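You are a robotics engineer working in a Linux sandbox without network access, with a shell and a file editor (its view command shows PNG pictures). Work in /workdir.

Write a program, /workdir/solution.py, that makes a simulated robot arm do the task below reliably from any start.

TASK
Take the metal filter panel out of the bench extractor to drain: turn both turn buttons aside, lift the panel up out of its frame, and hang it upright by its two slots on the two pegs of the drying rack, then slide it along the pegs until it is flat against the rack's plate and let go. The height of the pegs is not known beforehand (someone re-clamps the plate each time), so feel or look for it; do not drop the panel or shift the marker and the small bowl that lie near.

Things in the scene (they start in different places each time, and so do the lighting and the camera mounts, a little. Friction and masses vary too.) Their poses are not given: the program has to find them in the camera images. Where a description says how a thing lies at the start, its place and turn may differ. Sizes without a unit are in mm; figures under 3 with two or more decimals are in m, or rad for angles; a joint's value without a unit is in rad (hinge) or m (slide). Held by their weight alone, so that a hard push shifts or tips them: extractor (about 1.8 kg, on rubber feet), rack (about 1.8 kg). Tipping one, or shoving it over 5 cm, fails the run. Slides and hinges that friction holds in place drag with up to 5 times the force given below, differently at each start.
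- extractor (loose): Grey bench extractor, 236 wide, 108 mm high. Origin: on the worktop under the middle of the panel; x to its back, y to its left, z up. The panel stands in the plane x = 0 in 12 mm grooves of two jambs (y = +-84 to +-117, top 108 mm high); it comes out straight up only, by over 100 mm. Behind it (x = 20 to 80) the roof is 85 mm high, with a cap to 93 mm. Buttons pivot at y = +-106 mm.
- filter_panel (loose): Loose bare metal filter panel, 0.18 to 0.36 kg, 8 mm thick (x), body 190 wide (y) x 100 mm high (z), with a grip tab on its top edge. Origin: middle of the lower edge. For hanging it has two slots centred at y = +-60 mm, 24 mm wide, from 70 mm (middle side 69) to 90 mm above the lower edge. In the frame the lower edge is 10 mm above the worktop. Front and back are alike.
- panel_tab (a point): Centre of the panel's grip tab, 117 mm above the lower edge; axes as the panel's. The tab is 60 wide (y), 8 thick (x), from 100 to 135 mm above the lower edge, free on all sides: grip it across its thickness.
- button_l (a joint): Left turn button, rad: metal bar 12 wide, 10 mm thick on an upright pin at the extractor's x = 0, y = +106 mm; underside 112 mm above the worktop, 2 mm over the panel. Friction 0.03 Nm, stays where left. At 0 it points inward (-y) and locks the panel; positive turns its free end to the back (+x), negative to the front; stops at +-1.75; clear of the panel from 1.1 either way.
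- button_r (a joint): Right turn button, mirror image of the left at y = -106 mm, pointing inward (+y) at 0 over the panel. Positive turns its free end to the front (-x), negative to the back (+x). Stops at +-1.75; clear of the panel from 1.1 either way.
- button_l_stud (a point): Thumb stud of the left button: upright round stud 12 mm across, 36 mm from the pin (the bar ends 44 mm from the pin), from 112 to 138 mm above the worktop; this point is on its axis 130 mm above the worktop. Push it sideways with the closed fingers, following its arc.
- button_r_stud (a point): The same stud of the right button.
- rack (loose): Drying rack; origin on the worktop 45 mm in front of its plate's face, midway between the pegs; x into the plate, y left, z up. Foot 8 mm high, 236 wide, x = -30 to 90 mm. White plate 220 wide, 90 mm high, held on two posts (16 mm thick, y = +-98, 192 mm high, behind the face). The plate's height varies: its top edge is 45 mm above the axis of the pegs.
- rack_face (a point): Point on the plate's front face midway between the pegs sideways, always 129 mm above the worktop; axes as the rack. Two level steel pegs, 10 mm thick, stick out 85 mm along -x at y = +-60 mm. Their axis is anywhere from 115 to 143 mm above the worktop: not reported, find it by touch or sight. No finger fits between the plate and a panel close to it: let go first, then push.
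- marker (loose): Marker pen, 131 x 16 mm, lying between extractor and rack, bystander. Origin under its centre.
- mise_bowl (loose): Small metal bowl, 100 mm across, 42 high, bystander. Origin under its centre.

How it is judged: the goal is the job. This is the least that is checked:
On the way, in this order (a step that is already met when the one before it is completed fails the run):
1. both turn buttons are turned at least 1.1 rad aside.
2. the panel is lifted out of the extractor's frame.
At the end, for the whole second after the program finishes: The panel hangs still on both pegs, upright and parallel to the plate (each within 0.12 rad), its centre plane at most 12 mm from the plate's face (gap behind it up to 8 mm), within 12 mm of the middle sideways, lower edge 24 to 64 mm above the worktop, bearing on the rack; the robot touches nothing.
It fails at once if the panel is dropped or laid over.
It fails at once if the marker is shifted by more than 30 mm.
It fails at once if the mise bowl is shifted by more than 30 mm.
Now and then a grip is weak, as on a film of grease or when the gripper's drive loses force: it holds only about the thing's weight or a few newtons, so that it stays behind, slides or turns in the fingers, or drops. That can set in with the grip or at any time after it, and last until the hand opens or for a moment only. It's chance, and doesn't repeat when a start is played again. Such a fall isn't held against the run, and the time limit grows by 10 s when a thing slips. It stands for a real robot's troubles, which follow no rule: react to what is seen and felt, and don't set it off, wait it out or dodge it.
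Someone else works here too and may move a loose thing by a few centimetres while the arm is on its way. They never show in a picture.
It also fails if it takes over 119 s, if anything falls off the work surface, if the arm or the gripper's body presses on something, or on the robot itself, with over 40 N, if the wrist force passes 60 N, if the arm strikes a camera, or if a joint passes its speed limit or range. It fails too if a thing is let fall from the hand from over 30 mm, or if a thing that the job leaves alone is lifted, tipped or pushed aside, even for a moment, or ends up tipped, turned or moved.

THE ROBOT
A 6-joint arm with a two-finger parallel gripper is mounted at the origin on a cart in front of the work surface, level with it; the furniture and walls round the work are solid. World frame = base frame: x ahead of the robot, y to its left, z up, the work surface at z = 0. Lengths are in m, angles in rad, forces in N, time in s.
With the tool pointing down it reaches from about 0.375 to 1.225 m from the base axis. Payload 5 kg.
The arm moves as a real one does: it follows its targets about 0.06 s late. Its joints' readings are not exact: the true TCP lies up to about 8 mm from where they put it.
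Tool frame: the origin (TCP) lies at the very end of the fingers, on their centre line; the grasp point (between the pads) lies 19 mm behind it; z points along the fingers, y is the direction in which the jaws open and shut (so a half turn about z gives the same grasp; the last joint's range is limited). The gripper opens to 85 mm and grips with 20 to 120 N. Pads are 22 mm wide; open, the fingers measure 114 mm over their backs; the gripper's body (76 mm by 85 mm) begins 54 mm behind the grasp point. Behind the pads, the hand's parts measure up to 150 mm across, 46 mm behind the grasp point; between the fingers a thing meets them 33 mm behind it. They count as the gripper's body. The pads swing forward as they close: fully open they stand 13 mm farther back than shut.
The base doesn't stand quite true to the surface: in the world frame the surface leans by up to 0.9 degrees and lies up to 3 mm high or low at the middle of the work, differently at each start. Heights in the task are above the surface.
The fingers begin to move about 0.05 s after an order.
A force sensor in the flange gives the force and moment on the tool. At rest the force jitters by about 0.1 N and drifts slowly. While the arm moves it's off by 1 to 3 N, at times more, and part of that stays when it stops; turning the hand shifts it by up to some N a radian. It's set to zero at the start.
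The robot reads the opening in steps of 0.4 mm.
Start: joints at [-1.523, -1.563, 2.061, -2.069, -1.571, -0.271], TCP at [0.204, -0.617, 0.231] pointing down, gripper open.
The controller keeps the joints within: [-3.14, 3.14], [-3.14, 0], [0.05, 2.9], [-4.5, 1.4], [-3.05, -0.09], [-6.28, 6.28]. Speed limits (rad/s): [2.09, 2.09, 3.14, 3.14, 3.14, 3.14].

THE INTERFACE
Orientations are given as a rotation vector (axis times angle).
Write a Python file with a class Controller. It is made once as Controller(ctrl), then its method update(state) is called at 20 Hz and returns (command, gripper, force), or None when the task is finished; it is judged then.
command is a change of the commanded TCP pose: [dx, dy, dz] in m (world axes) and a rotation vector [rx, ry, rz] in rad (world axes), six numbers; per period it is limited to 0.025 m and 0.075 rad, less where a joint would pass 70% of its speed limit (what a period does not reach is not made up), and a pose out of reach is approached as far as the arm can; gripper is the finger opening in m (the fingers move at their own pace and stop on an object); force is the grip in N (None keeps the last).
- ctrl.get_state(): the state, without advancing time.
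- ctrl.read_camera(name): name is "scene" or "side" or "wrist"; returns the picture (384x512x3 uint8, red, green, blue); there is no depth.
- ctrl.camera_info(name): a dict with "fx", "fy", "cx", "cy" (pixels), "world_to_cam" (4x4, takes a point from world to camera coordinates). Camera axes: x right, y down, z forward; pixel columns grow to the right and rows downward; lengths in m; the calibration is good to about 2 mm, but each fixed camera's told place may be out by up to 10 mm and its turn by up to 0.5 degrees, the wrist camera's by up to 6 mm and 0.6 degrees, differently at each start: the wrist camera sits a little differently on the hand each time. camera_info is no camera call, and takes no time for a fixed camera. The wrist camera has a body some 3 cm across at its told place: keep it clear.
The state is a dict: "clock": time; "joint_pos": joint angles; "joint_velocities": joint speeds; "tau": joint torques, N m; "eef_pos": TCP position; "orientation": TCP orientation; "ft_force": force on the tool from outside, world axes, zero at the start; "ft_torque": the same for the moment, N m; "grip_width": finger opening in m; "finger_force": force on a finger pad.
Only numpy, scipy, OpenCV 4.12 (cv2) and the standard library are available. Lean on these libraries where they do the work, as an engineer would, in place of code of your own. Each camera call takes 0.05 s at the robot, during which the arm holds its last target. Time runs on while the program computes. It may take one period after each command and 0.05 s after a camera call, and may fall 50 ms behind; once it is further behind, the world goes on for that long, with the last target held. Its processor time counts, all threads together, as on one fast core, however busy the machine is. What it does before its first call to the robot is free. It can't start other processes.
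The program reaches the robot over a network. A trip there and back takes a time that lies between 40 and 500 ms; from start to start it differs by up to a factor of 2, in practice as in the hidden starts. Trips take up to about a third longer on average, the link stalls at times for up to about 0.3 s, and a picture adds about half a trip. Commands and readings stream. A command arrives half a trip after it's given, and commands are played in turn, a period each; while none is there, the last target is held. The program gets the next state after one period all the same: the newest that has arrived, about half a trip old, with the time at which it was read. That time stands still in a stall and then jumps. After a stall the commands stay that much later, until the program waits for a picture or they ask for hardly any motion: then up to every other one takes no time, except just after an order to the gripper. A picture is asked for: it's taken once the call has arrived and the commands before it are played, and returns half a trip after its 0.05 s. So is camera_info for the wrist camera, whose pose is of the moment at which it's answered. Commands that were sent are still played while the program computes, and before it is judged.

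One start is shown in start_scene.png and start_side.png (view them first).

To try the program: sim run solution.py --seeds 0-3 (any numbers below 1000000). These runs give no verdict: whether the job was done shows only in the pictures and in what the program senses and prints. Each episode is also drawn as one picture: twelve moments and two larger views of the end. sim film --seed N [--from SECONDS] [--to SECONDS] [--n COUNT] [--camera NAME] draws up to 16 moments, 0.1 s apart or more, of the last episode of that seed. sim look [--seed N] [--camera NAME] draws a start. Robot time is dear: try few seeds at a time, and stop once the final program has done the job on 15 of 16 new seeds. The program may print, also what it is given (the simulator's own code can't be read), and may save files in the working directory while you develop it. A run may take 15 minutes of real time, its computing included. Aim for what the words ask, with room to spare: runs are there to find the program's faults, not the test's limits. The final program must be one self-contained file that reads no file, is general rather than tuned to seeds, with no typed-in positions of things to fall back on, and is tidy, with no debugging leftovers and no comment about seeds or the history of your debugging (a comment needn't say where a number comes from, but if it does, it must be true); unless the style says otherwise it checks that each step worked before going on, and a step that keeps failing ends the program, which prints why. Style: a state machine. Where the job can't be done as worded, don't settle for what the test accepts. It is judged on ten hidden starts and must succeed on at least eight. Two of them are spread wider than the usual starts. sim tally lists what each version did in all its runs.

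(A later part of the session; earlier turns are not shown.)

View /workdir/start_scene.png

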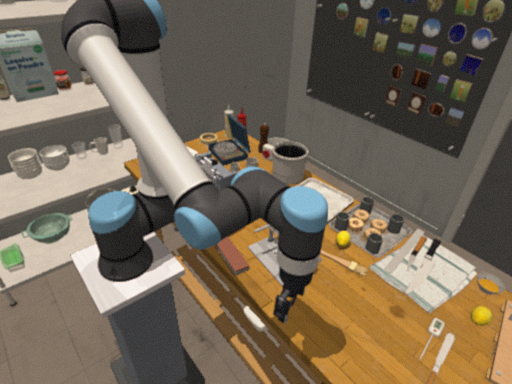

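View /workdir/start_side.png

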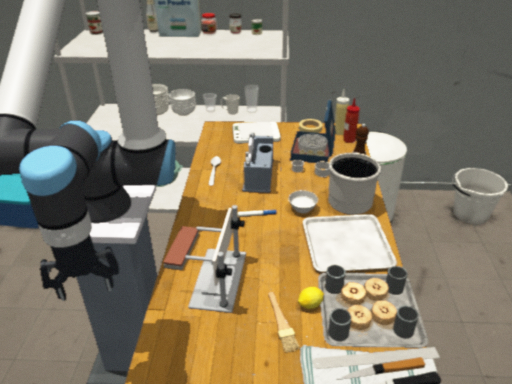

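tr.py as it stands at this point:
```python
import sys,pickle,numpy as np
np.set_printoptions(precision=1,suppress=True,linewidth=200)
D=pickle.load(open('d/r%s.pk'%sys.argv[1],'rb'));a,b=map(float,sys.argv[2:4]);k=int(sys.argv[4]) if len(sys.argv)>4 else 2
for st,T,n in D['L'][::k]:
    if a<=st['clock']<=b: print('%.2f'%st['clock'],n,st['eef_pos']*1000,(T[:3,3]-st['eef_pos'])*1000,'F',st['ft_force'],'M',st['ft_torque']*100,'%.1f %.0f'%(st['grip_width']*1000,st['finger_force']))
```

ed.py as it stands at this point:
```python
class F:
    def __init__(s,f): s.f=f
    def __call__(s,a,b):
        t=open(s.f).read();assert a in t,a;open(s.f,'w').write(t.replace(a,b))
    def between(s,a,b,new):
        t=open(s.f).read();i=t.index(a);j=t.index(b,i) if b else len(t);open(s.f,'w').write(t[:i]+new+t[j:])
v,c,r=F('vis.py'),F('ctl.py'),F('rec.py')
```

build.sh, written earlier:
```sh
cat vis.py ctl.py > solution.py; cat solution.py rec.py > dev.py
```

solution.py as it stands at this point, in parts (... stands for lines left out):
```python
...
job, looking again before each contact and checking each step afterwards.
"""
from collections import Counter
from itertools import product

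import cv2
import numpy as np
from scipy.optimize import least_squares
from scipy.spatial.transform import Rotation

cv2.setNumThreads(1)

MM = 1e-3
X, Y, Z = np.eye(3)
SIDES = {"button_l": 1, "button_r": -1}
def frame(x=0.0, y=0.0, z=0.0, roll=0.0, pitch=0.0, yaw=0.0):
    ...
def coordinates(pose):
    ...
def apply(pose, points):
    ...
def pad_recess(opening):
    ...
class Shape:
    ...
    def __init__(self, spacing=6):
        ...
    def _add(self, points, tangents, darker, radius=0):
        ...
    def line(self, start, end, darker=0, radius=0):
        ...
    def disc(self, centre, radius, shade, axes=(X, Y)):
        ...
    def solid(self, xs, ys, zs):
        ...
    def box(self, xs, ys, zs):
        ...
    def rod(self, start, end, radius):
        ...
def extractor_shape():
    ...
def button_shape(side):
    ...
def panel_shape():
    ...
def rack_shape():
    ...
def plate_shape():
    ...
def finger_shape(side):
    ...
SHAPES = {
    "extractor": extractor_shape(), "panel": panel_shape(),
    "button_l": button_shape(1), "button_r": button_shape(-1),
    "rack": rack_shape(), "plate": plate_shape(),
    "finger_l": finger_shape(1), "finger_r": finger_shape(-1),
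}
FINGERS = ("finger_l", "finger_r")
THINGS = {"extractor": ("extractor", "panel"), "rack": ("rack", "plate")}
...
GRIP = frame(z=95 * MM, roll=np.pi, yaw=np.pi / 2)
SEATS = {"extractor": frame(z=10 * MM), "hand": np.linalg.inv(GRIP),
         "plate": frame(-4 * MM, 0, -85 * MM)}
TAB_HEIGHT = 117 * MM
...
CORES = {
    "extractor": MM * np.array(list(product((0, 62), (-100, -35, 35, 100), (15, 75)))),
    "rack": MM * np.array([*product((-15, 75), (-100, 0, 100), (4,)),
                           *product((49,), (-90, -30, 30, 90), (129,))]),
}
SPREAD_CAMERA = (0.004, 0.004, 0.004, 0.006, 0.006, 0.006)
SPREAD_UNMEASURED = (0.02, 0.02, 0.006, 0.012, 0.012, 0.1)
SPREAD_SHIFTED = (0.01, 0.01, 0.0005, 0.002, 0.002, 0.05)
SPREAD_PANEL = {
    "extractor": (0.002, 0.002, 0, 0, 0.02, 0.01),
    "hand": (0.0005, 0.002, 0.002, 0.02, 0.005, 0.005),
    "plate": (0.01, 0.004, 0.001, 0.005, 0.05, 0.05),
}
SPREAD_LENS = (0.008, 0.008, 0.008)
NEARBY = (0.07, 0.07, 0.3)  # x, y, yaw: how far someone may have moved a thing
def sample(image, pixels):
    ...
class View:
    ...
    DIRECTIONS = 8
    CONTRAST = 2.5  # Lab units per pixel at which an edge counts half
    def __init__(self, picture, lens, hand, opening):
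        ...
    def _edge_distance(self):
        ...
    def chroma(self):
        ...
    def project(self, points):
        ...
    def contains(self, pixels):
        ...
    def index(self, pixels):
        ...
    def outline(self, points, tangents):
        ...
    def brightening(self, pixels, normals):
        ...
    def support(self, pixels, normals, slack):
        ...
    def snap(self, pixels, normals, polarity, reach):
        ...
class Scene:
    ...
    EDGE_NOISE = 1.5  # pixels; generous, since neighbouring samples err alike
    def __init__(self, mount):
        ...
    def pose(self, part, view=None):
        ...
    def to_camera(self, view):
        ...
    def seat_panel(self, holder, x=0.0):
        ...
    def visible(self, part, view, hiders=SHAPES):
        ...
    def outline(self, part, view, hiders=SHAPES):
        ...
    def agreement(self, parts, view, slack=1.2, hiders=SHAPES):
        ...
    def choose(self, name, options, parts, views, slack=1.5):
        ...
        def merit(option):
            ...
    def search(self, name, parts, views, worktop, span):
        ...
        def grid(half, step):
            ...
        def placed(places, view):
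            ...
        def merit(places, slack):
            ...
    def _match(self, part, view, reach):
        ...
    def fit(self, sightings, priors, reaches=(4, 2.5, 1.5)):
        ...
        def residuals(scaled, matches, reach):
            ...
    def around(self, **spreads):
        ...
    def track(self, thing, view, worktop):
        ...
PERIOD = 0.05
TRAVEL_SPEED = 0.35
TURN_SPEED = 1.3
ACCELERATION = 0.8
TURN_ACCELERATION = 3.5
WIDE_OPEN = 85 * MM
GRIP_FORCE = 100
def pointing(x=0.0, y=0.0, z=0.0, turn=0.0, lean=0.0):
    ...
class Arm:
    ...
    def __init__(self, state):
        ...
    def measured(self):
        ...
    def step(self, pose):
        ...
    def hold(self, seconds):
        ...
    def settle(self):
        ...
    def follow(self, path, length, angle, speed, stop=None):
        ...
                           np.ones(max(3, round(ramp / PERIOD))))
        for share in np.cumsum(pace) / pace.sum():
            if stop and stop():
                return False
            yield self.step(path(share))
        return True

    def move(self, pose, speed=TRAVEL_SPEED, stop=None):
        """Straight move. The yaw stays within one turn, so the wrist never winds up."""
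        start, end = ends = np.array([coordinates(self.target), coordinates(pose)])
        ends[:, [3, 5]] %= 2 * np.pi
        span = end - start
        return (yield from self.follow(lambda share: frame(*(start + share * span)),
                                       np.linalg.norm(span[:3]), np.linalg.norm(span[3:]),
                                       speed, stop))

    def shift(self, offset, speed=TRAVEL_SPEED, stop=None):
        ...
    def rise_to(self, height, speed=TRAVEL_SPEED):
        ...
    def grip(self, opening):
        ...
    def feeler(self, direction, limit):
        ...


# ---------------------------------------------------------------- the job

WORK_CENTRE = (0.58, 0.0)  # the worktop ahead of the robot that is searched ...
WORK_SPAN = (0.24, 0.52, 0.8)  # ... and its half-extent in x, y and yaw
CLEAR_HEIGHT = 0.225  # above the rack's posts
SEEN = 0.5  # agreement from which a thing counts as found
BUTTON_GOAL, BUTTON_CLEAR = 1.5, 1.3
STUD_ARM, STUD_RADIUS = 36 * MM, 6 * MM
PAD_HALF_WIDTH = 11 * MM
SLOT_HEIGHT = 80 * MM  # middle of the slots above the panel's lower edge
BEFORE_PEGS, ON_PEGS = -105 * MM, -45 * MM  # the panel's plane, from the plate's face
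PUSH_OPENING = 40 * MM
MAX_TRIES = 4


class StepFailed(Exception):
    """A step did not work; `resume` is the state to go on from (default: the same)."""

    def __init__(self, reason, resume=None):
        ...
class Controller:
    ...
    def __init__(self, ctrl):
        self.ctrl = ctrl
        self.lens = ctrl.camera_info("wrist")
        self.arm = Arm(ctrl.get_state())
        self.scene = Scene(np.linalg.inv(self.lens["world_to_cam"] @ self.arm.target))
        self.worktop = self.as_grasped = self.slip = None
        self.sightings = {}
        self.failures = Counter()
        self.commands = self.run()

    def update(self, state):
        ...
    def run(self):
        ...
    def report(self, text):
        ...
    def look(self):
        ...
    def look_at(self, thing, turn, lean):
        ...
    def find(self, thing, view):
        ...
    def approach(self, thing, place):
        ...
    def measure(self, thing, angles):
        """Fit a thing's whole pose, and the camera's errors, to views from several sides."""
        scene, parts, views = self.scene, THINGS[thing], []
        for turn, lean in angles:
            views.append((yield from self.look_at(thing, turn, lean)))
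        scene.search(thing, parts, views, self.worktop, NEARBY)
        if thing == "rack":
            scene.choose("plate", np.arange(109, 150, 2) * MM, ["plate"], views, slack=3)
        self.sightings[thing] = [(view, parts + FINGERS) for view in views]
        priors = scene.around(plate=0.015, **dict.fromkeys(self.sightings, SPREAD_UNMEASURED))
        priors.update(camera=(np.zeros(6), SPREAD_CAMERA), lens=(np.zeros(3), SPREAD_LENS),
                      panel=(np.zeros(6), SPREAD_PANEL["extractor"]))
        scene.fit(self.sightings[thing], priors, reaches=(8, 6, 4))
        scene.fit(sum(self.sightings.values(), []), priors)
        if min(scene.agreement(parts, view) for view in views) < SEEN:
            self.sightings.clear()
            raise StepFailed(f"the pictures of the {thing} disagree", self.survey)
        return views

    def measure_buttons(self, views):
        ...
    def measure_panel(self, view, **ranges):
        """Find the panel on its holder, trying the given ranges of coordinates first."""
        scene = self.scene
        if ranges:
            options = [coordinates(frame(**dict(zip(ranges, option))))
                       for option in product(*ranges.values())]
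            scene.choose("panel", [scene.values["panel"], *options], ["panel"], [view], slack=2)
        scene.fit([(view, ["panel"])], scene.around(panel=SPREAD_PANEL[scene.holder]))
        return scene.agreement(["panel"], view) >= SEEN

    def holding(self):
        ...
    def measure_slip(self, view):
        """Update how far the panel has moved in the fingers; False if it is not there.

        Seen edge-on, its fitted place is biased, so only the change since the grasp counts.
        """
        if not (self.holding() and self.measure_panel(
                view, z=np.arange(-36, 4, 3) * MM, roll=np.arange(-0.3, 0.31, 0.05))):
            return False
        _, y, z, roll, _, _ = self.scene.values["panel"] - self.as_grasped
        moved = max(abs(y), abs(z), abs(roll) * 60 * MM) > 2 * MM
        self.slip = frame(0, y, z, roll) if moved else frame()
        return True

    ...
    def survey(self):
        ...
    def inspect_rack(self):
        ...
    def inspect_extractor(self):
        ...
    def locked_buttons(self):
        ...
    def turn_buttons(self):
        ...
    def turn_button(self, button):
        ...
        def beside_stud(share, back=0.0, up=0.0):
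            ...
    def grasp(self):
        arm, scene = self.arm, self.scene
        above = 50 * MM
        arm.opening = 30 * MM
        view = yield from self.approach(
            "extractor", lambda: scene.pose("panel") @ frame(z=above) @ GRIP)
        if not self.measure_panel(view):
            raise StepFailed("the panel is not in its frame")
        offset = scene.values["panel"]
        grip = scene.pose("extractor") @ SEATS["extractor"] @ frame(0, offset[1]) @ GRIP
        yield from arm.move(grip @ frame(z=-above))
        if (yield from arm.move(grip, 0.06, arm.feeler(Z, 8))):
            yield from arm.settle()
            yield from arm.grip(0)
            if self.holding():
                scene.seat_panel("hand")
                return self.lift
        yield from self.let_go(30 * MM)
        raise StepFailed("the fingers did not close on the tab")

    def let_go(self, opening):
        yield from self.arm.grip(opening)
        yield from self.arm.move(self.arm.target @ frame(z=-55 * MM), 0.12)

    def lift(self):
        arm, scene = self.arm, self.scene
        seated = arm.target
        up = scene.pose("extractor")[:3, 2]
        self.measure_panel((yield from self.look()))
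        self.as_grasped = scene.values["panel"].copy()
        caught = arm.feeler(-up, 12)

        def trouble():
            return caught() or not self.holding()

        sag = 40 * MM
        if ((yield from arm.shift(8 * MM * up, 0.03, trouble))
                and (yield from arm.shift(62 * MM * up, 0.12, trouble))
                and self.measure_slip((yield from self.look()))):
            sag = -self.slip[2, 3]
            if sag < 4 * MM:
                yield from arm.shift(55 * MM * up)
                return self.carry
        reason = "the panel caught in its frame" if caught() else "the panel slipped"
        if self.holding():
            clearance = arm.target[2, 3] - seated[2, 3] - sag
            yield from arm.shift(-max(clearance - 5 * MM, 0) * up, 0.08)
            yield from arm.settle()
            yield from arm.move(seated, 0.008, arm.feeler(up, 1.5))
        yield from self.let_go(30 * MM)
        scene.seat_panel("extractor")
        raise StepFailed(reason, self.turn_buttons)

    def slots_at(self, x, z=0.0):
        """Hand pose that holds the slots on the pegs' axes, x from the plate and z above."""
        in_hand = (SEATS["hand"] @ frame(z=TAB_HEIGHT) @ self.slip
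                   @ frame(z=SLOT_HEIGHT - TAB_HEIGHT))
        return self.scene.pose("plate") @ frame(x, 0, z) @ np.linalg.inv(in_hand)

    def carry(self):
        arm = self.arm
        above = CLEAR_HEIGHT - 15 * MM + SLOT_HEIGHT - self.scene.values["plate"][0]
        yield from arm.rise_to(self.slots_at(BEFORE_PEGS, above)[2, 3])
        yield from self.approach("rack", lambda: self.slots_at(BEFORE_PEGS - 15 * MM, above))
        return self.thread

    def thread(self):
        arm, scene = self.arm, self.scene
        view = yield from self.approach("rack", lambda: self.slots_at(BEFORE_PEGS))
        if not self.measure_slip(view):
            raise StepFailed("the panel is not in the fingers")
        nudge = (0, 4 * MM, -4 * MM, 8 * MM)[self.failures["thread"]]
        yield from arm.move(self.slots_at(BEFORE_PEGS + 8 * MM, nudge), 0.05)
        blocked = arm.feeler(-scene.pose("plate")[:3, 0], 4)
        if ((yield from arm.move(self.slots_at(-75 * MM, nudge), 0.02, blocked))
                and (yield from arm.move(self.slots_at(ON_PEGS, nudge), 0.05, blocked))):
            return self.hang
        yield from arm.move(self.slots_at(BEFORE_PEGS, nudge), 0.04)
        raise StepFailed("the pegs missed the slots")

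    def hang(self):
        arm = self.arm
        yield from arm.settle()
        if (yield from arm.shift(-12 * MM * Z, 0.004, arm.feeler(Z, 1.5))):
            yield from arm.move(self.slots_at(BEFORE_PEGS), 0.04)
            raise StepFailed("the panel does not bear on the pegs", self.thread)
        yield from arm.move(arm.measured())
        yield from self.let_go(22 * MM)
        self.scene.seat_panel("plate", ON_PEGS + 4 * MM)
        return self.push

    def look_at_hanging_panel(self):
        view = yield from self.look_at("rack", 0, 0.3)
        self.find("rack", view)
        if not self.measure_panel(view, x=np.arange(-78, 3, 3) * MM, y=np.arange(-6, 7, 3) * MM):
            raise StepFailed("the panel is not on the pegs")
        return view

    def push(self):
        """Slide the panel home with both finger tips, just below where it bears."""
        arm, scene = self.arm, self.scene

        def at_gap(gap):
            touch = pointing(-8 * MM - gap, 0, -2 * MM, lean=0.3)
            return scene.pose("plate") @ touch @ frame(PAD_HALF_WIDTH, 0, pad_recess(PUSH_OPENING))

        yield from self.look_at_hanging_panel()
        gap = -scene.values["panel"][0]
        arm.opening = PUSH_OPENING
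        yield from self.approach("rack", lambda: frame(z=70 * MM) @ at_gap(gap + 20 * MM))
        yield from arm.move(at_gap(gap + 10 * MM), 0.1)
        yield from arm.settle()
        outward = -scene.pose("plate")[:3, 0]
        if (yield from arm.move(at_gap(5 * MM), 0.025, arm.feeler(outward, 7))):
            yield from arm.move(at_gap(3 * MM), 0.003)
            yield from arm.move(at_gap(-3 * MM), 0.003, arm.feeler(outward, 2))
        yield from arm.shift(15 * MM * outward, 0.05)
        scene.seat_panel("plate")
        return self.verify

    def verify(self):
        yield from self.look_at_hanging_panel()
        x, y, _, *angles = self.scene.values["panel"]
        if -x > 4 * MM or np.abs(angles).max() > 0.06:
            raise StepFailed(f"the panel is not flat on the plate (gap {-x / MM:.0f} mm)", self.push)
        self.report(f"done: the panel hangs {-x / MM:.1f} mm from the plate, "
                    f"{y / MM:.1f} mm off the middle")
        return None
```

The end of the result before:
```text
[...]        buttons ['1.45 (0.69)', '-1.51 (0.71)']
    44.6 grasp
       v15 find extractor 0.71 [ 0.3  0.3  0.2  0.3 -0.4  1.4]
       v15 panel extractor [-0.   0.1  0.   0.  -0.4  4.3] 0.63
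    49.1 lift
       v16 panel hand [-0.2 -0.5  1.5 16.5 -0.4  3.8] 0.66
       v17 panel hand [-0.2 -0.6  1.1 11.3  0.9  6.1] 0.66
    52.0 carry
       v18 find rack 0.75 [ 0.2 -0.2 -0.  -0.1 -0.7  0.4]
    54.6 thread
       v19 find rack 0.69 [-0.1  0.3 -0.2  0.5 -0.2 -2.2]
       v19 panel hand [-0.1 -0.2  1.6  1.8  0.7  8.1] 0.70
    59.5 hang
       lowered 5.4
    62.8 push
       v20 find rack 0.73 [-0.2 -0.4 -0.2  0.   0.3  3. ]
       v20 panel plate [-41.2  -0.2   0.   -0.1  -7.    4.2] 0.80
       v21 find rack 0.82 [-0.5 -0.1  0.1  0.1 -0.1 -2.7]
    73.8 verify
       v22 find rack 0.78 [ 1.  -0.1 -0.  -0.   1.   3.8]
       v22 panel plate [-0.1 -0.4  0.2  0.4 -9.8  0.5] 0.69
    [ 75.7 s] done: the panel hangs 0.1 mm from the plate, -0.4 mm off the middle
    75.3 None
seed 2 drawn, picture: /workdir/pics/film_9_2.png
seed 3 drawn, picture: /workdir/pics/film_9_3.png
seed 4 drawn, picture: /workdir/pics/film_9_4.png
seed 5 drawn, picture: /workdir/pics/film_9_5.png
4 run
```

```bash
cd /workdir; python3 tr.py 215605203 39.4 43 1 | cut -c1-130; cat > pk.py <<'E'
import sys,pickle,numpy as np
for i in sys.argv[1:]:
    D=pickle.load(open('d/r%s.pk'%i,'rb'));L=D['L']
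    F=np.array([l[0]['ft_force'] for l in L]);from scipy.ndimage import median_filter as m
    d=np.linalg.norm(F-m(F,(31,1)),axis=1);N=np.array([str(l[2]) for l in L])
    print(i,[(n,round(d[N==n].max(),1).item(),round(L[np.argmax(d*(N==n))][0]['clock'],1)) for n in dict.fromkeys(N.tolist())][3:-1])
    q=np.array([l[0]['joint_pos'] for l in L]);print(q.min(0).round(2),q.max(0).round(2))
E
python3 pk.py 215605232 215605279 215605206 215605203; python3 tr.py 215605232 49.5 51 2;python3 tr.py 215605232 57 58.3 1; python3 tr.py 215605279 8.3 9.2 2
```

View /workdir/pics/film_9_5.png

```text
39.40 grasp [ 443.  -194.4   95.6] [0. 0. 0.] F [ 0.9 -6.3  0.5] M [-46.6  -3.5  24.8] 29.9 0
39.44 grasp [ 443.  -194.4   95.6] [ 0. -0.  0.] F [ 1.  -6.6  0.7] M [-45.9  -3.8  24.5] 29.9 0
39.49 grasp [ 443.  -194.4   95.6] [0. 0. 0.] F [ 0.9 -6.5  0.4] M [-46.3  -4.3  24.6] 29.6 0
39.55 grasp [ 443.  -194.4   95.6] [ 0. -0. -0.] F [ 1.1 -6.5  0.5] M [-45.6  -3.9  24.9] 21.6 0
39.60 grasp [ 443.  -194.4   95.6] [ 0. -0. -0.] F [ 0.9 -6.6  0.6] M [-46.2  -3.5  24.5] 14.0 0
39.65 grasp [ 443.  -194.4   95.6] [ 0.  0. -0.] F [-0.2 -5.9 10.5] M [-36.6  13.6  24.5] 7.2 64
39.70 grasp [ 443.1 -194.5   95.8] [-0.1  0.1 -0.1] F [ 0.7 -6.5  2.9] M [-39.8   2.2  24.6] 6.8 98
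39.74 grasp [ 443.1 -194.6   95.8] [-0.1  0.1 -0.1] F [ 0.8 -6.4  2.4] M [-40.8  -0.9  24.7] 6.8 98
39.80 lift [ 443.1 -194.5   95.8] [-0.1  0.1 -0.1] F [ 0.8 -6.2  2.7] M [-40.5  -0.9  25.1] 6.8 98
39.84 lift [ 443.1 -194.5   95.8] [-0.1  0.1  0.3] F [ 0.6 -6.3  2.5] M [-45.1   3.7  24.4] 6.8 98
40.29 lift [ 443.  -194.5   95.6] [-0.   0.   1.3] F [ 1.2 -7.   0.3] M [-55.8 -11.2  24.6] 8.0 10
40.34 lift [ 443.  -194.5   95.6] [-0.  -0.   2.6] F [ 1.  -7.2 -0.1] M [-55.4 -11.7  24.4] 8.0 10
40.38 lift [ 443.  -194.5   95.6] [ 0. -0.  4.] F [ 1.1 -7.1  0.2] M [-55.4 -11.1  24.4] 8.0 10
40.44 lift [ 443.  -194.5   95.6] [ 0.  -0.1  5.3] F [ 1.3 -6.8  0.2] M [-55.  -11.5  24.7] 8.0 10
40.49 lift [ 443.  -194.5   95.6] [ 0.  -0.1  6.6] F [ 1.1 -7.1 -0.4] M [-58.  -13.8  24.5] 8.0 10
40.54 lift [ 443.  -194.4   95.8] [ 0.1 -0.2  7.3] F [ 1.5 -6.6 -0.8] M [-48.6 -17.8  24.7] 8.0 10
40.58 lift [ 443.  -194.4   96.4] [ 0.1 -0.2  7.2] F [ 1.4 -6.8 -1. ] M [-46.7 -18.5  24.4] 8.0 10
40.62 lift [ 442.9 -194.4   97.2] [ 0.1 -0.2  8.3] F [ 1.6 -6.2 -0.8] M [-45.4 -19.   23.8] 8.0 10
40.69 lift [ 443.  -194.4   98.9] [ 0.1 -0.2 10.3] F [ 1.3 -6.1 -0.4] M [-43.9  -9.8  24.2] 8.0 10
40.74 lift [ 443.  -194.5  100.1] [ 0.1 -0.3 14.7] F [ 0.9 -6.5 -1.2] M [-45.5 -10.2  23.6] 8.0 10
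40.79 lift [ 443.  -194.5  101.4] [ 0.2 -0.4 19.1] F [ 0.6 -6.6 -0.8] M [-44.6  -7.5  24.2] 8.0 10
40.83 lift [ 443.  -194.5  102.2] [ 0.2 -0.4 23.9] F [ 0.7 -6.6 -0.4] M [-43.7  -2.5  22.8] 8.0 9
40.88 lift [ 443.  -194.6  103.2] [ 0.2 -0.5 28.5] F [ 0.7 -6.7 -0.4] M [-43.6   2.8  23.7] 8.0 9
40.94 lift [ 443.  -194.5  104.4] [ 0.3 -0.6 33. ] F [ 1.2 -6.6 -0.8] M [-47.5 -16.5  23.9] 8.0 9
40.99 lift [ 442.9 -194.5  106.9] [ 0.4 -0.8 36.1] F [ 1.8 -7.  -2.1] M [-47.7 -23.3  25.1] 8.0 8
41.04 lift [ 442.9 -194.5  111.3] [ 0.4 -0.8 37.3] F [ 0.9 -6.4 -1.7] M [-42.9 -16.9  24. ] 8.0 7
41.08 lift [ 442.9 -194.6  115. ] [ 0.4 -0.8 39.3] F [ 0.8 -6.4 -0.6] M [-44.1 -11.   24.4] 8.0 7
41.14 lift [ 443.1 -194.8  122.7] [ 0.3 -0.7 37.3] F [ 0.9 -6.3 -0.5] M [-44.   -3.5  24.3] 7.6 10
41.19 lift [ 443.1 -194.9  128.4] [ 0.3 -0.7 35.3] F [ 0.9 -6.2 -1.3] M [-42.1  -6.6  23.7] 7.6 10
41.24 lift [ 443.2 -195.   134.1] [ 0.2 -0.6 31.5] F [ 0.9 -6.6 -1.4] M [-42.7  -8.6  24.1] 7.6 10
41.29 lift [ 443.2 -195.1  139.8] [ 0.2 -0.5 25.8] F [ 1.  -6.5 -0.6] M [-43.9  -5.6  24.9] 4.5 0
41.33 lift [ 443.3 -195.3  144.5] [ 0.1 -0.4 21.1] F [ 0.5 -6.6  0. ] M [-43.5  -7.9  24.5] 0.4 0
41.39 lift [ 443.3 -195.4  151.1] [ 0.1 -0.2 14.5] F [ 0.9 -6.   0.3] M [-43.6  -5.1  22.8] 0.0 0
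41.43 lift [ 443.4 -195.5  155.8] [ 0.  -0.2  9.8] F [ 0.4 -6.1 -0.2] M [-44.4  -3.5  23.3] 0.0 0
41.49 lift [ 443.5 -195.6  161.6] [-0.1  0.   4. ] F [ 0.9 -6.2  0.5] M [-43.   -5.7  24.2] 0.0 0
41.54 lift [ 443.6 -195.8  164.8] [-0.2  0.2  0.8] F [ 0.7 -6.7  0.5] M [-42.2  -6.9  24.7] 0.0 0
41.58 lift [ 443.6 -195.8  165.9] [-0.2  0.2 -0.3] F [ 1.1 -6.7  0.3] M [-42.8  -9.1  23.5] 0.0 0
41.64 lift [ 443.6 -195.8  166. ] [-0.2  0.2 -0.4] F [ 1.1 -6.  -0.5] M [-41.9  -7.7  23.4] 0.0 0
42.09 lift [ 443.4 -195.6  165.6] [ 0.  0. -0.] F [ 1.  -6.4 -0.5] M [-43.2  -6.6  24.4] 0.0 0
42.14 lift [ 443.4 -195.6  165.6] [0. 0. 0.] F [ 0.8 -6.3 -0.3] M [-43.2  -7.2  24.4] 0.0 0
42.19 lift [ 443.4 -195.6  165.6] [-0.  0. -0.] F [ 0.8 -6.3 -0.3] M [-43.4  -7.   24.3] 0.0 0
42.23 lift [ 443.4 -195.6  165.6] [ 0.  0. -0.] F [ 0.9 -6.3 -0.2] M [-43.2  -6.9  24.1] 0.0 0
42.29 lift [ 443.4 -195.6  165.6] [-0.  0. -0.] F [ 0.7 -6.2 -0.2] M [-43.7  -6.6  23.6] 0.0 0
42.34 lift [ 443.4 -195.6  165.6] [-0.  0. -0.] F [ 1.  -6.2 -0.5] M [-43.2  -6.6  23.8] 3.4 0
42.38 lift [ 443.4 -195.6  165.6] [ 0.  0. -0.] F [ 0.8 -6.5 -0.3] M [-42.5  -5.9  24.1] 9.5 0
42.44 lift [ 443.4 -195.6  165.6] [-0.  0. -0.] F [ 0.9 -6.5 -0.3] M [-43.   -6.2  24.4] 18.2 0
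42.49 lift [ 443.4 -195.6  165.6] [ 0. -0. -0.] F [ 0.9 -6.3 -0.3] M [-43.2  -6.   24.1] 25.8 0
42.54 lift [ 443.4 -195.6  165.6] [ 0.  0. -0.] F [ 0.9 -6.4 -0.3] M [-44.   -6.4  23.4] 29.9 0
42.59 lift [ 443.4 -195.6  165.6] [ 0.  0. -0.] F [ 0.8 -6.4 -0.4] M [-43.1  -6.1  23.6] 29.9 0
42.64 lift [ 443.4 -195.6  165.6] [ 0. -0. -0.] F [ 0.9 -6.5 -0.1] M [-43.2  -6.6  24. ] 29.9 0
42.69 lift [ 443.4 -195.6  165.6] [ 0.  -0.   1.8] F [ 0.9 -6.4 -0.3] M [-43.   -6.7  24.3] 29.9 0
42.74 lift [ 443.4 -195.6  165.6] [ 0.  -0.1  5.5] F [ 0.9 -6.3 -0.2] M [-42.7  -6.2  23.8] 29.9 0
42.79 lift [ 443.4 -195.6  165.6] [ 0.1 -0.2 11. ] F [ 0.8 -6.4 -0.2] M [-43.8  -7.1  23.9] 29.9 0
42.84 lift [ 443.4 -195.6  165.6] [ 0.1 -0.3 16.5] F [ 0.8 -6.2 -0.2] M [-43.7  -6.3  23.9] 29.9 0
42.89 lift [ 443.4 -195.6  165.6] [ 0.1 -0.4 22. ] F [ 1.  -6.3 -0.5] M [-43.2  -6.2  24.3] 29.9 0
42.94 lift [ 443.4 -195.6  165.6] [ 0.2 -0.5 27.5] F [ 1.1 -6.3 -0.4] M [-44.3  -9.2  24.6] 29.9 0
42.99 lift [ 443.3 -195.5  166.3] [ 0.3 -0.6 32.3] F [ 1.3 -6.1 -1.3] M [-42.8  -7.9  23.9] 29.9 0
215605232 [('turn_buttons', 4.0, 24.5), ('grasp', 4.0, 42.7), ('lift', 1.9, 43.6), ('carry', 2.5, 46.3), ('thread', 2.8, 50.0), ('hang', 15.8, 57.8), ('push', 6.3, 70.2), ('verify', 2.0, 71.0)]
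[-1.52 -2.01  1.98 -2.68 -1.82 -0.27] [ 0.3  -1.45  2.58 -1.71 -1.3   5.08]
215605279 [('turn_buttons', 2.8, 21.7), ('grasp', 3.3, 39.4), ('lift', 3.3, 40.0), ('carry', 2.7, 43.6), ('thread', 2.8, 45.9), ('hang', 13.3, 52.0), ('push', 5.9, 63.4), ('verify', 2.5, 64.2)]
[-1.52 -2.11  1.98 -2.68 -1.77 -0.27] [ 0.12 -1.51  2.66 -1.71 -1.28  4.95]
215605206 [('turn_buttons', 3.4, 31.8), ('grasp', 9.6, 40.7), ('lift', 2.6, 41.6), ('carry', 3.1, 43.9), ('thread', 2.2, 47.4), ('hang', 13.0, 53.5), ('push', 4.8, 65.7), ('verify', 2.3, 66.2)]
[-1.52 -1.99  1.98 -2.69 -1.81 -0.27] [ 0.24 -1.45  2.55 -1.71 -1.31  5.01]
215605203 [('turn_buttons', 2.9, 34.2), ('grasp', 10.4, 39.6), ('lift', 3.1, 49.2), ('carry', 2.3, 52.2), ('thread', 2.4, 55.8), ('hang', 12.4, 61.8), ('push', 4.4, 73.4), ('verify', 1.6, 74.2)]
[-1.52 -2.04  1.98 -2.68 -1.8  -0.27] [ 0.15 -1.56  2.52 -1.71 -1.28  4.99]
49.58 thread [ 425.7 -125.6  296.3] [  1.   -0.2 -10.2] F [-2.8  3.2 -3.1] M [-6.2 -2.6  2.8] 6.8 97
49.67 thread [ 425.7 -125.6  296.3] [  2.4  -0.3 -26. ] F [-2.7  3.  -3.1] M [-6.7 -2.1  3.4] 6.8 97
49.77 thread [ 425.7 -125.6  296.3] [  4.3  -0.5 -48.8] F [-2.8  3.2 -3. ] M [-4.8  2.2  3.2] 6.8 97
49.88 thread [ 426.1 -125.7  293.3] [  6.4  -0.6 -75.7] F [-3.2  2.8 -1.8] M [-6.   0.3  2.5] 6.8 97
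49.97 thread [ 426.7 -125.7  285.4] [  8.4  -0.8 -97.6] F [-2.9  2.2 -0.3] M [0.2 4.2 2. ] 6.8 97
50.08 thread [ 428.3 -126.   269.3] [   8.7   -0.7 -104.4] F [-3.2  2.3 -1.7] M [-7.2 -3.4  2.5] 6.8 97
50.17 thread [ 430.3 -126.2  246.1] [  8.   -0.6 -97. ] F [-2.7  2.1 -2. ] M [-6.9 -2.7  2.2] 6.8 97
50.27 thread [ 432.6 -126.4  218.8] [  6.5  -0.5 -78.5] F [-2.7  2.3 -1.3] M [-7.5 -5.4  3.2] 6.8 97
50.38 thread [ 434.7 -126.3  188.7] [  4.5  -0.5 -50.1] F [-3.4  2.5 -3.7] M [-4.5 -1.5  3. ] 6.8 97
50.48 thread [ 436.5 -126.4  165.4] [  2.7  -0.5 -26.7] F [-2.7  2.9 -4.5] M [-5.9 -2.6  2.2] 6.8 97
50.58 thread [ 437.8 -126.5  149.3] [  1.4  -0.4 -10.6] F [-2.7  2.6 -4.4] M [-6.2 -2.   2.3] 6.8 97
50.67 thread [ 438.5 -126.5  140.7] [ 0.7 -0.3 -2.1] F [-2.5  1.9 -4.7] M [-8.3 -5.1  2.2] 6.8 97
50.77 thread [ 438.8 -126.6  138. ] [ 0.4 -0.3  0.6] F [-2.8  2.7 -3.2] M [-5.9 -2.2  2.7] 6.8 97
50.86 thread [ 439.  -126.7  138.3] [ 1.7 -0.9  0.4] F [-2.6  2.4 -2.9] M [-6.4 -3.3  3.1] 6.8 97
57.02 hang [ 514.6 -148.   134.5] [ 0.2 -0.1 -1.4] F [-2.7  2.4 -2.9] M [-7.  -2.8  2.4] 6.8 97
57.08 hang [ 514.6 -148.   134.3] [ 0.2 -0.1 -1.3] F [-2.6  2.3 -2.9] M [-7.8 -3.2  2. ] 6.8 97
57.12 hang [ 514.6 -148.   134.1] [ 0.2 -0.1 -1.4] F [-2.7  2.6 -3. ] M [-6.8 -2.6  1.9] 6.8 97
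57.17 hang [ 514.6 -148.   133.9] [ 0.2 -0.1 -1.3] F [-2.8  2.4 -3.1] M [-7.1 -3.3  2.5] 6.8 97
57.22 hang [ 514.6 -148.   133.7] [ 0.2 -0.1 -1.4] F [-3.   2.7 -3.2] M [-6.6 -2.7  1.9] 6.8 97
57.27 hang [ 514.6 -148.   133.5] [ 0.2 -0.1 -1.3] F [-2.8  2.  -2.9] M [-7.1 -2.2  2.2] 6.8 97
57.33 hang [ 514.6 -148.   133.3] [ 0.2 -0.1 -1.3] F [-2.8  2.2 -2.8] M [-7.  -3.2  2.3] 6.8 97
57.37 hang [ 514.6 -148.   133.1] [ 0.2 -0.1 -1.4] F [-2.7  2.9 -2.6] M [-5.2 -2.   2. ] 6.8 97
57.42 hang [ 514.7 -148.   132.9] [ 0.1 -0.1 -0.8] F [-3.4  2.9 -0.8] M [-5.   8.2  0.4] 6.8 97
57.48 hang [ 514.7 -148.   132.8] [-0.   0.  -0.3] F [-4.   3.3  2.4] M [ 4.2 30.1 -0.9] 6.8 98
57.52 hang [ 514.8 -148.1  132.8] [-0.2  0.1  0.2] F [-4.5  3.6  4.7] M [13.3 43.4 -0.4] 6.8 98
57.58 hang [ 515.  -148.2  132.7] [-0.3  0.2  0.2] F [-5.1  3.9  7.2] M [22.8 58.8 -0.9] 6.8 99
57.62 hang [ 515.1 -148.3  132.6] [-0.4  0.3  0.3] F [-5.5  4.   9.7] M [32.8 72.9 -1.1] 6.8 99
57.67 hang [ 515.2 -148.3  132.6] [-0.5  0.3  0.3] F [-5.9  4.2 11.6] M [41.3 83.8 -1.5] 6.8 99
57.73 hang [ 515.2 -148.4  132.5] [-0.6  0.4  0.4] F [-6.5  5.1 14.2] M [52.8 99.4 -1. ] 6.8 100
57.76 hang [ 515.3 -148.4  132.5] [-0.6  0.4  0.4] F [-6.5  5.  15.3] M [ 57.7 101.4  -1.8] 6.8 100
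57.82 hang [ 515.2 -148.4  132.7] [-0.6  0.4  0.2] F [-2.2  2.3  5.3] M [-22.2 -24.4  -1.8] 6.8 99
57.88 hang [ 515.  -148.2  132.8] [-0.3  0.3  0.1] F [-2.4  2.1 -0.1] M [-28.6 -19.    4.8] 6.8 98
57.92 hang [ 514.8 -148.1  132.9] [-0.1  0.1 -0. ] F [-2.9  2.2 -1.3] M [-19.5  -7.7   4.1] 6.8 98
57.98 hang [ 514.7 -148.   132.9] [ 0. -0. -0.] F [-3.4  2.4  0.3] M [-6.8 -2.7  2.6] 11.7 0
58.02 hang [ 514.7 -148.   132.9] [ 0. -0. -0.] F [-3.3  2.4  0. ] M [-6.7 -2.6  2. ] 19.0 0
58.08 hang [ 514.7 -148.   132.9] [ 0. -0. -0.] F [-3.   2.3  0.1] M [-6.  -3.8  2.5] 22.0 0
58.12 hang [ 514.7 -148.   132.9] [ 0.  0. -0.] F [-3.1  2.6  0.1] M [-7.1 -2.5  1.7] 22.0 0
58.17 hang [ 514.7 -148.   132.9] [ 0.  0. -0.] F [-3.   2.3  0.1] M [-6.8 -3.2  2.3] 22.0 0
58.23 hang [ 514.7 -148.   132.9] [ 0.  -0.   1.8] F [-3.3  2.2  0.2] M [-6.8 -2.4  1.7] 22.0 0
58.27 hang [ 514.7 -148.   132.9] [ 0.  -0.1  5.5] F [-3.2  2.2  0.1] M [-7.6 -2.7  2.8] 22.0 0
8.34 inspect_rack [495.9 167.  404.3] [-22.6 -15.  -80.2] F [ 0.2 -2.9  1.8] M [-2.3 15.7  2.3] 84.9 0
8.44 inspect_rack [490.7 163.5 385.6] [-25.8 -17.1 -91.7] F [ 0.5 -2.1  1.7] M [-1.8 21.1  1.9] 84.9 0
8.54 inspect_rack [483.5 158.7 359.8] [-25.1 -16.6 -89. ] F [ 0.8 -2.4  1.3] M [-2.4 27.4  2.6] 84.9 0
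8.64 inspect_rack [474.6 152.8 328.2] [-20.6 -13.8 -73.4] F [-0.5 -1.7  0. ] M [-10.1  46.1   1.8] 84.9 0
8.73 inspect_rack [466.4 147.5 299.6] [-14.9 -10.2 -53.6] F [-0.7 -2.3 -1.9] M [-21.8  60.5   0.9] 84.9 0
8.83 inspect_rack [459.3 142.9 274.7] [ -8.3  -5.9 -30.6] F [-1.2 -2.4 -0.5] M [-27.6  64.    0.5] 84.9 0
8.94 inspect_rack [454.1 139.4 256.3] [ -3.1  -2.4 -12.1] F [-0.3 -2.5 -2.6] M [-27.7  80.    2.9] 84.9 0
9.04 inspect_rack [451.6 137.6 247. ] [-0.6 -0.6 -2.9] F [-0.3 -2.3 -1. ] M [-33.9  66.1  -0.1] 84.9 0
9.13 inspect_rack [450.7 137.  243.7] [0.3 0.  0.5] F [-0.1 -2.7 -1. ] M [-30.2  65.    1.6] 84.9 0
```

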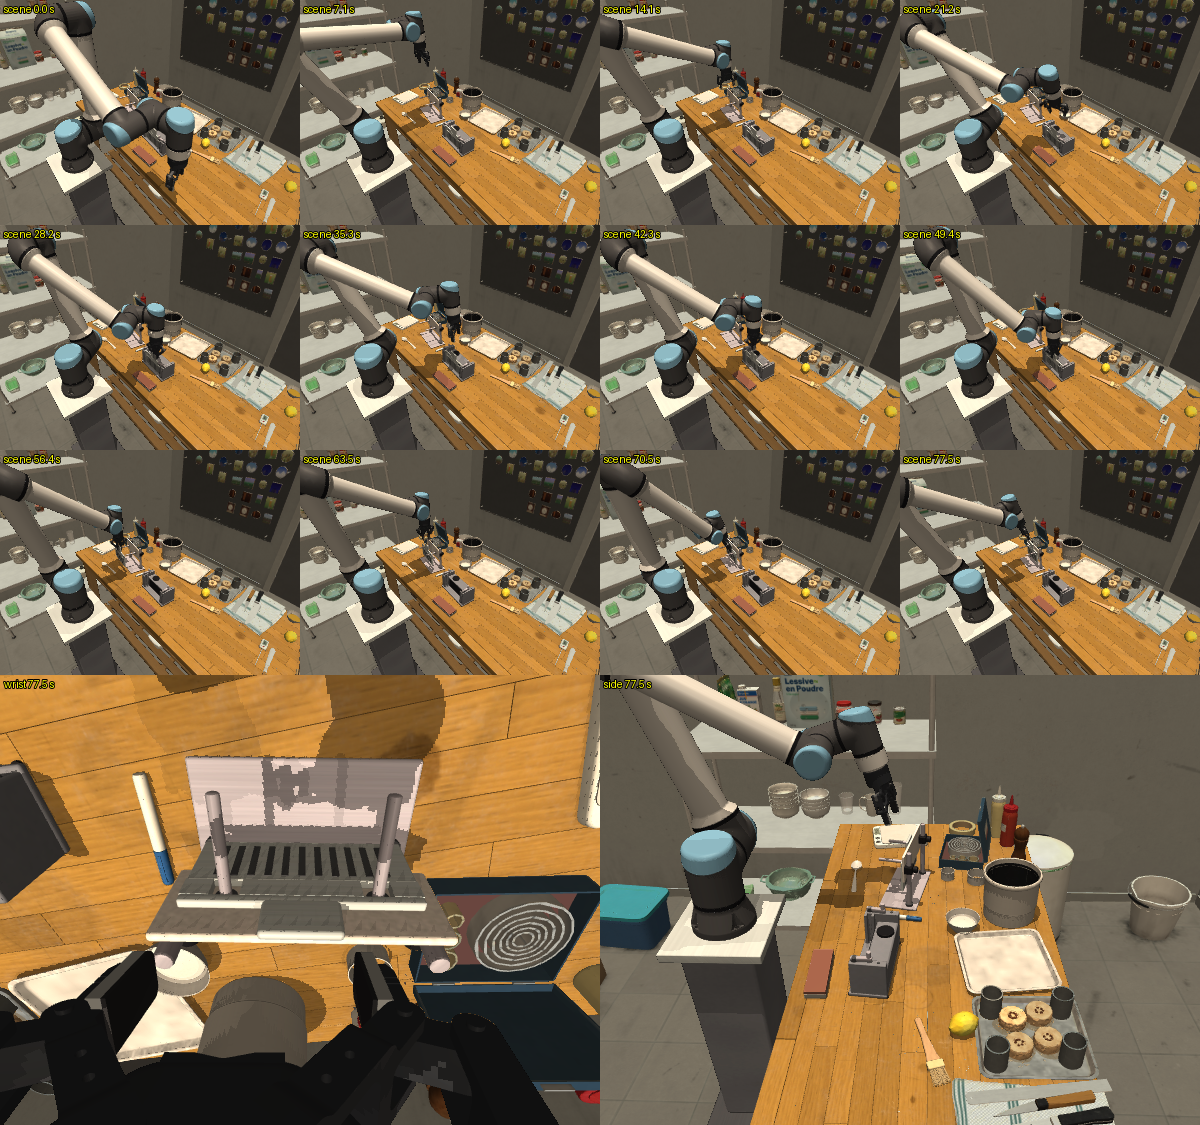

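```bash
cd /workdir; python3 - <<'E'
from ed import *
v("from scipy.optimize","from scipy.interpolate import make_interp_spline\nfrom scipy.optimize")
c.between('    def move(self','    def shift','''    def move(self, pose, speed=TRAVEL_SPEED, stop=None, via=()):
        """Move in straight lines, rounding the corners at `via`.

        The yaw stays within one turn, so the wrist never winds up.
        """
        corners = np.array([coordinates(corner) for corner in (self.target, *via, pose)])
        corners[:, [3, 5]] %= 2 * np.pi
        legs = np.diff(corners, axis=0)
        lengths = np.cumsum(np.linalg.norm(legs[:, :3], axis=1) + 1e-9)
        line = make_interp_spline(np.r_[0, lengths / lengths[-1]], corners, k=1)
        return (yield from self.follow(lambda share: frame(*line(share)), lengths[-1],
                                       np.linalg.norm(legs[:, 3:], axis=1).sum(), speed, stop))

''')
c('''BEFORE_PEGS, ON_PEGS = -105 * MM, -45 * MM  # the panel's plane, from the plate's face
''','''# Places of the panel's plane along the pegs, from the plate's face.
STAND_OFFS = (-135 * MM, -125 * MM, -115 * MM, -105 * MM)
BEFORE_TIPS, PAST_TIPS, ON_PEGS = -94 * MM, -78 * MM, -45 * MM
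INNER_REACH = 0.375
''')
c('''SEEN = 0.5  # agreement from which a thing counts as found
''','''SEEN = 0.5  # agreement from which a thing counts as found
SEEN_EDGE_ON = 0.4  # the same for the panel in the fingers
''')
c('MAX_TRIES = 4','MAX_TRIES = 5')
c('self.as_grasped = self.slip = None','self.as_grasped = self.slip = self.stand_off = self.unloaded = None')
c('''        if min(scene.agreement(parts, view) for view in views) < SEEN:
            self.sightings.clear()
            raise StepFailed(f"the pictures of the {thing} disagree", self.survey)
''','''        fitted = scene.values[thing].copy()
        for view in views:
            agreement = scene.track(thing, view, self.worktop)
            if agreement < SEEN or np.linalg.norm((scene.values[thing] - fitted)[:2]) > 5 * MM:
                self.sightings.clear()
                raise StepFailed(f"the pictures of the {thing} disagree", self.survey)
            scene.values[thing] = fitted.copy()
''')
c('''trying the given ranges of coordinates first."""''','''trying the ranges first; returns the agreement."""''')
c('''scene.agreement(["panel"], view) >= SEEN''','''scene.agreement(["panel"], view)''')
c('''        if not (self.holding() and self.measure_panel(
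                view, z=np.arange(-36, 4, 3) * MM, roll=np.arange(-0.3, 0.31, 0.05))):
''','''        ranges = dict(z=np.arange(-36, 4, 3) * MM, roll=np.arange(-0.3, 0.31, 0.05))
        if not self.holding() or self.measure_panel(view, **ranges) < SEEN_EDGE_ON:
''')
c('''        if not self.measure_panel(view):
            raise StepFailed("the panel is not in its frame")
''','''        self.measure_panel(view)
''')
c.between('    def lift(self','    def push(self','''    def lift(self):
        """Raise the panel and check the grip while the grooves can still take it back."""
        arm, scene = self.arm, self.scene
        self.measure_panel((yield from self.look()))
        self.as_grasped = scene.values["panel"].copy()
        seated = arm.target[2, 3]
        up = scene.pose("extractor")[:3, 2]
        caught = arm.feeler(-up, 12)

        def trouble():
            return caught() or arm.state["finger_force"] < GRIP_FORCE / 2

        raised = ((yield from arm.shift(8 * MM * up, 0.03, trouble))
                  and (yield from arm.shift(62 * MM * up, 0.12, trouble)))
        seen = self.measure_slip((yield from self.look()))
        sag = -self.slip[2, 3] if seen else 0
        if raised and seen and sag < 4 * MM and not trouble():
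            return self.carry

        reason = "the panel caught in its frame" if caught() else "the grip gave way"
        if self.holding():
            clearance = max(arm.target[2, 3] - seated - sag, 0)
            unsure = min(8 * MM if seen else 40 * MM, clearance)
            yield from arm.shift((unsure - clearance) * up, 0.08)
            yield from arm.settle()
            yield from arm.shift(-unsure * up, 0.004, arm.feeler(up, 1.5))
        yield from self.let_go(30 * MM)
        raise StepFailed(reason, self.find_panel)

    def slots_at(self, x, z=0.0):
        """Hand pose that holds the slots on the pegs' axes, x from the plate and z above."""
        in_hand = (SEATS["hand"] @ frame(z=TAB_HEIGHT) @ self.slip
                   @ frame(z=SLOT_HEIGHT - TAB_HEIGHT))
        return self.scene.pose("plate") @ frame(x, 0, z) @ np.linalg.inv(in_hand)

    def before_rack(self):
        """Where the held panel has room even if it has sagged or the rack was moved."""
        return self.slots_at(self.stand_off, 30 * MM)

    def carry(self):
        arm = self.arm
        for self.stand_off in STAND_OFFS:
            if np.linalg.norm(self.before_rack()[:2, 3]) > INNER_REACH:
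                break
        height = CLEAR_HEIGHT + GRIP[2, 3]
        overhead = [pose @ frame(z=pose[2, 3] - height) for pose in (arm.target, self.before_rack())]
        yield from arm.move(self.before_rack(), via=overhead)
        if not self.holding():
            raise StepFailed("the panel slid out of the fingers", self.find_panel)
        return self.thread

    def thread(self):
        """Pass the slots over the pegs; after repeated misses, try higher and lower."""
        arm, scene = self.arm, self.scene
        view = yield from self.approach("rack", self.before_rack)
        if not self.holding():
            raise StepFailed("the panel slid out of the fingers", self.find_panel)
        if not self.measure_slip(view):
            self.report("cannot see the panel well; going by its last known place")
        self.unloaded = arm.feeler(Z, 1.5)
        blocked = arm.feeler(-scene.pose("plate")[:3, 0], 4)
        nudge = (0, 0, 4 * MM, -4 * MM, 8 * MM)[self.failures["thread"]]
        yield from arm.move(self.slots_at(BEFORE_TIPS, nudge), 0.1)
        if ((yield from arm.move(self.slots_at(PAST_TIPS, nudge), 0.015, blocked))
                and (yield from arm.move(self.slots_at(ON_PEGS, nudge), 0.04, blocked))):
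            return self.hang
        yield from arm.move(self.slots_at(STAND_OFFS[-1], nudge), 0.04)
        raise StepFailed("the pegs missed the slots")

    def hang(self):
        """Lower the panel until the pegs take its weight, and only then let go."""
        arm = self.arm
        yield from arm.settle()
        if (yield from arm.shift(-13 * MM * Z, 0.0025, self.unloaded)):
            yield from arm.move(self.slots_at(STAND_OFFS[-1], -12 * MM), 0.04)
            raise StepFailed("the panel does not bear on the pegs", self.thread)
        yield from arm.move(arm.measured())
        yield from self.let_go(22 * MM)
        return self.find_panel

    def panel_on_pegs(self):
        view = yield from self.look_at("rack", 0, 0.3)
        self.find("rack", view)
        return self.measure_panel(view, x=np.arange(-78, 3, 3) * MM,
                                  y=np.arange(-6, 7, 3) * MM) >= SEEN

    def panel_in_frame(self):
        view = yield from self.look_at("extractor", 0, 0.3)
        self.scene.track("extractor", view, self.worktop)
        return self.measure_panel(view) >= SEEN

    def find_panel(self):
        """See where the panel is now that it has left the hand."""
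        if self.stand_off:
            self.scene.seat_panel("plate", ON_PEGS + 4 * MM)
            if (yield from self.panel_on_pegs()):
                return self.push
        self.scene.seat_panel("extractor")
        if (yield from self.panel_in_frame()):
            self.stand_off = None
            return self.turn_buttons
        self.report("giving up: the panel fell, and is neither on the pegs nor in its frame")
        return None

''')
c('''        yield from self.look_at_hanging_panel()
        gap''','''        gap''')
c('''        yield from self.look_at_hanging_panel()
''','''        if not (yield from self.panel_on_pegs()):
            raise StepFailed("the panel is not on the pegs")
''')
c('''        for self.stand_off in STAND_OFFS:
            if np.linalg.norm(self.before_rack()[:2, 3]) > INNER_REACH:
                break
''','''        reachable = (x for x in STAND_OFFS if np.hypot(*self.slots_at(x)[:2, 3]) > INNER_REACH)
        self.stand_off = next(reachable, STAND_OFFS[-1])
''')
c('''        if self.stand_off:
''','''        went_to_rack = self.stand_off is not None
        if went_to_rack:
''')
E
sh build.sh
cat > slip.py <<'E'

# test: the panel sits lower and turned in the fingers, unknown to the program until the rack
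_D=Controller
class Controller(_D):
    def lift(s):
        a=s.arm;s.measure_panel((yield from s.look()));s.as_grasped=s.scene.values['panel'].copy();s.slip=frame()
        dz,ro=((.008,.07) if s.scene.values['rack'][1]<0 else (.02,-.06));print('TRUE SLIP',-dz,ro)
        T=a.target@SEATS['hand']@frame(z=TAB_HEIGHT)
        yield from a.grip(.025);yield from a.move(T@np.linalg.inv(frame(0,0,-dz,ro))@np.linalg.inv(T)@a.target,.05);yield from a.settle();yield from a.grip(0)
        yield from a.shift(.125*s.scene.pose('extractor')[:3,2],.1)
        return s.carry
E
cat dev.py slip.py > devslip.py; sim run devslip.py --seeds 6-7
```

```text
seed 6: ran (86.42 s, 8.43 s of it while the program computed)
  peaks (forces smoothed over 0.04 s; joint_speed as a share of its limit): {'wrist_N': 9.06, 'joint_speed': 0.59}
  printed:
    ID 216529980
    0.1 survey
    5.4 inspect_rack
       rack [ 547.3 -130.3   -5.7    5.2   20.4  -82.8] cam [-3.4 -0.5  4.5  1.7  6.3 -3.2] [6.1 2.4 7.5] ['0.80', '0.80', '0.81']
    [ 14.2 s] the pegs are 136.9 mm high
    13.8 inspect_extractor
       extractor [426.7 211.9  -2.9  -2.6  15.  -58.7] cam [-3.9 -1.   5.   0.3  9.2 -6.5] [2.8 3.1 6.3] ['0.65', '0.84', '0.83']
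       buttons ['0.26 (0.58)', '0.21 (0.61)']
    21.2 turn_buttons
       v8 find extractor 0.83 [-0.1 -0.7  0.1  0.1  0.7 -0.7]
       v9 find extractor 0.83 [-0.7  1.1  0.2  0.2  0.6 -0.2]
       v10 find extractor 0.79 [ 0.4 -0.2 -0.2  0.1  0.1 -0.7]
       buttons ['1.45 (0.60)', '-1.50 (0.84)']
    37.0 grasp
       v11 find extractor 0.69 [ 0.2  0.2  0.3  0.3 -0.8  2.9]
       v11 panel extractor [-0.8 -0.2  0.   0.   3.2 -1.1] 0.61
    41.6 lift
       v12 panel hand [-0.2 -0.3  1.9  9.4  1.3  5.3] 0.63
    TRUE SLIP -0.008 0.07
    45.4 carry
    [ 47.4 s] carry: the panel slid out of the fingers
    47.4 find_panel
       v13 find rack 0.77 [-0.2 -0.  -0.3  0.2  0.5  0.1]
       v13 panel plate [-79.9  -5.3  -0.1   0.1  -5.2  -0.1] 0.22
       v14 panel extractor [0.1 0.1 0.  0.  9.7 6. ] 0.85
    52.3 turn_buttons
       v15 find extractor 0.78 [-0.   0.4 -0.2  0.3 -0.1 -3.1]
       buttons ['1.46 (0.62)', '-1.51 (0.80)']
    54.5 grasp
       v16 find extractor 0.68 [ 0.2  0.3  0.4  0.5 -1.4  4. ]
       v16 panel extractor [-0.2  0.1  0.   0.   3.9  6.7] 0.62
    59.1 lift
       v17 panel hand [-0.2 -0.4  2.  13.2  2.5  4.1] 0.61
    TRUE SLIP -0.008 0.07
    62.8 carry
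    64.9 thread
       v18 find rack 0.79 [ 0.4  0.5  0.3  0.1 -0.5  3.6]
       v18 panel hand [-0.1 -0.1 -3.6 59.2  0.3  5.7] 0.65
    68.9 hang
       lowered 1.7
    71.5 find_panel
       v19 find rack 0.73 [-0.3 -0.5 -0.3  0.2  0.4 -2.9]
       v19 panel plate [-40.9   0.6  -0.1  -0.4   0.4  11.9] 0.84
    73.8 push
       v20 find rack 0.75 [-0.5 -0.   0.1  0.  -0.1 -0.6]
    82.7 verify
       v21 find rack 0.79 [ 0.9 -0.1 -0.2  0.2  0.5  2.7]
       v21 panel plate [ 0.   0.6  0.1 -0.3 -9.2 -0.7] 0.77
    [ 84.6 s] done: the panel hangs -0.0 mm from the plate, 0.6 mm off the middle
    84.2 None
seed 7: ran (66.13 s, 7.41 s of it while the program computed)
  peaks (forces smoothed over 0.04 s; joint_speed as a share of its limit): {'wrist_N': 6.79, 'joint_speed': 0.59}
  printed:
    ID 216529981
    0.1 survey
    5.1 inspect_rack
       rack [403.1 230.   -4.    9.4   1.1 137.7] cam [ 0.5  0.3  1.8  2.5  2.3 -4.7] [4.2 1.6 8.8] ['0.79', '0.79', '0.76']
    [ 13.1 s] the pegs are 131.0 mm high
    12.7 inspect_extractor
       extractor [ 422.6  -82.5   -6.8   13.9    2.4 -121.6] cam [ 0.1 -0.2  2.   3.   4.3 -6.9] [2.6 1.7 5.3] ['0.70', '0.81', '0.82']
       buttons ['-0.05 (0.61)', '0.03 (0.51)']
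    19.4 turn_buttons
       v8 find extractor 0.90 [-0.6 -0.3  0.   0.1  0.1 -0.8]
       v9 find extractor 0.80 [0.1 1.  0.2 0.2 0.5 1.7]
       v10 find extractor 0.68 [ 0.1 -0.7 -0.1  0.3  0.5 -0.3]
       buttons ['1.50 (0.64)', '-1.49 (0.75)']
    35.1 grasp
       v11 find extractor 0.72 [ 0.5  0.4  0.3  0.4 -0.9  1.3]
       v11 panel extractor [-1.1  0.   0.   0.  -1.5 -1.1] 0.64
    39.4 lift
       v12 panel hand [-0.3 -0.5  1.9 17.7  0.   4.7] 0.68
    TRUE SLIP -0.02 -0.06
    43.1 carry
    45.1 thread
       v13 find rack 0.74 [ 0.3  0.9  0.2 -0.   0.1  1.4]
       v13 panel hand [ -0.1  -0.5 -16.  -43.   -0.1   6. ] 0.68
    49.0 hang
       lowered 3.1
    52.1 find_panel
       v14 find rack 0.75 [-0.6 -1.1 -0.2  0.3  0.1 -0.4]
       v14 panel plate [-40.6   0.6  -0.2  -0.8  -6.6  12.6] 0.72
    54.2 push
       v15 find rack 0.77 [-0.4  0.   0.1 -0.1 -0.1 -2.9]
    62.5 verify
       v16 find rack 0.79 [ 0.9  0.  -0.1 -0.   0.5  4.1]
       v16 panel plate [-0.1  0.4 -0.   0.  -4.1  0.3] 0.65
    [ 64.4 s] done: the panel hangs 0.1 mm from the plate, 0.4 mm off the middle
    64.0 None
seed 6 drawn, picture: /workdir/pics/film_11_6.png
seed 7 drawn, picture: /workdir/pics/film_11_7.png
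2 run
```

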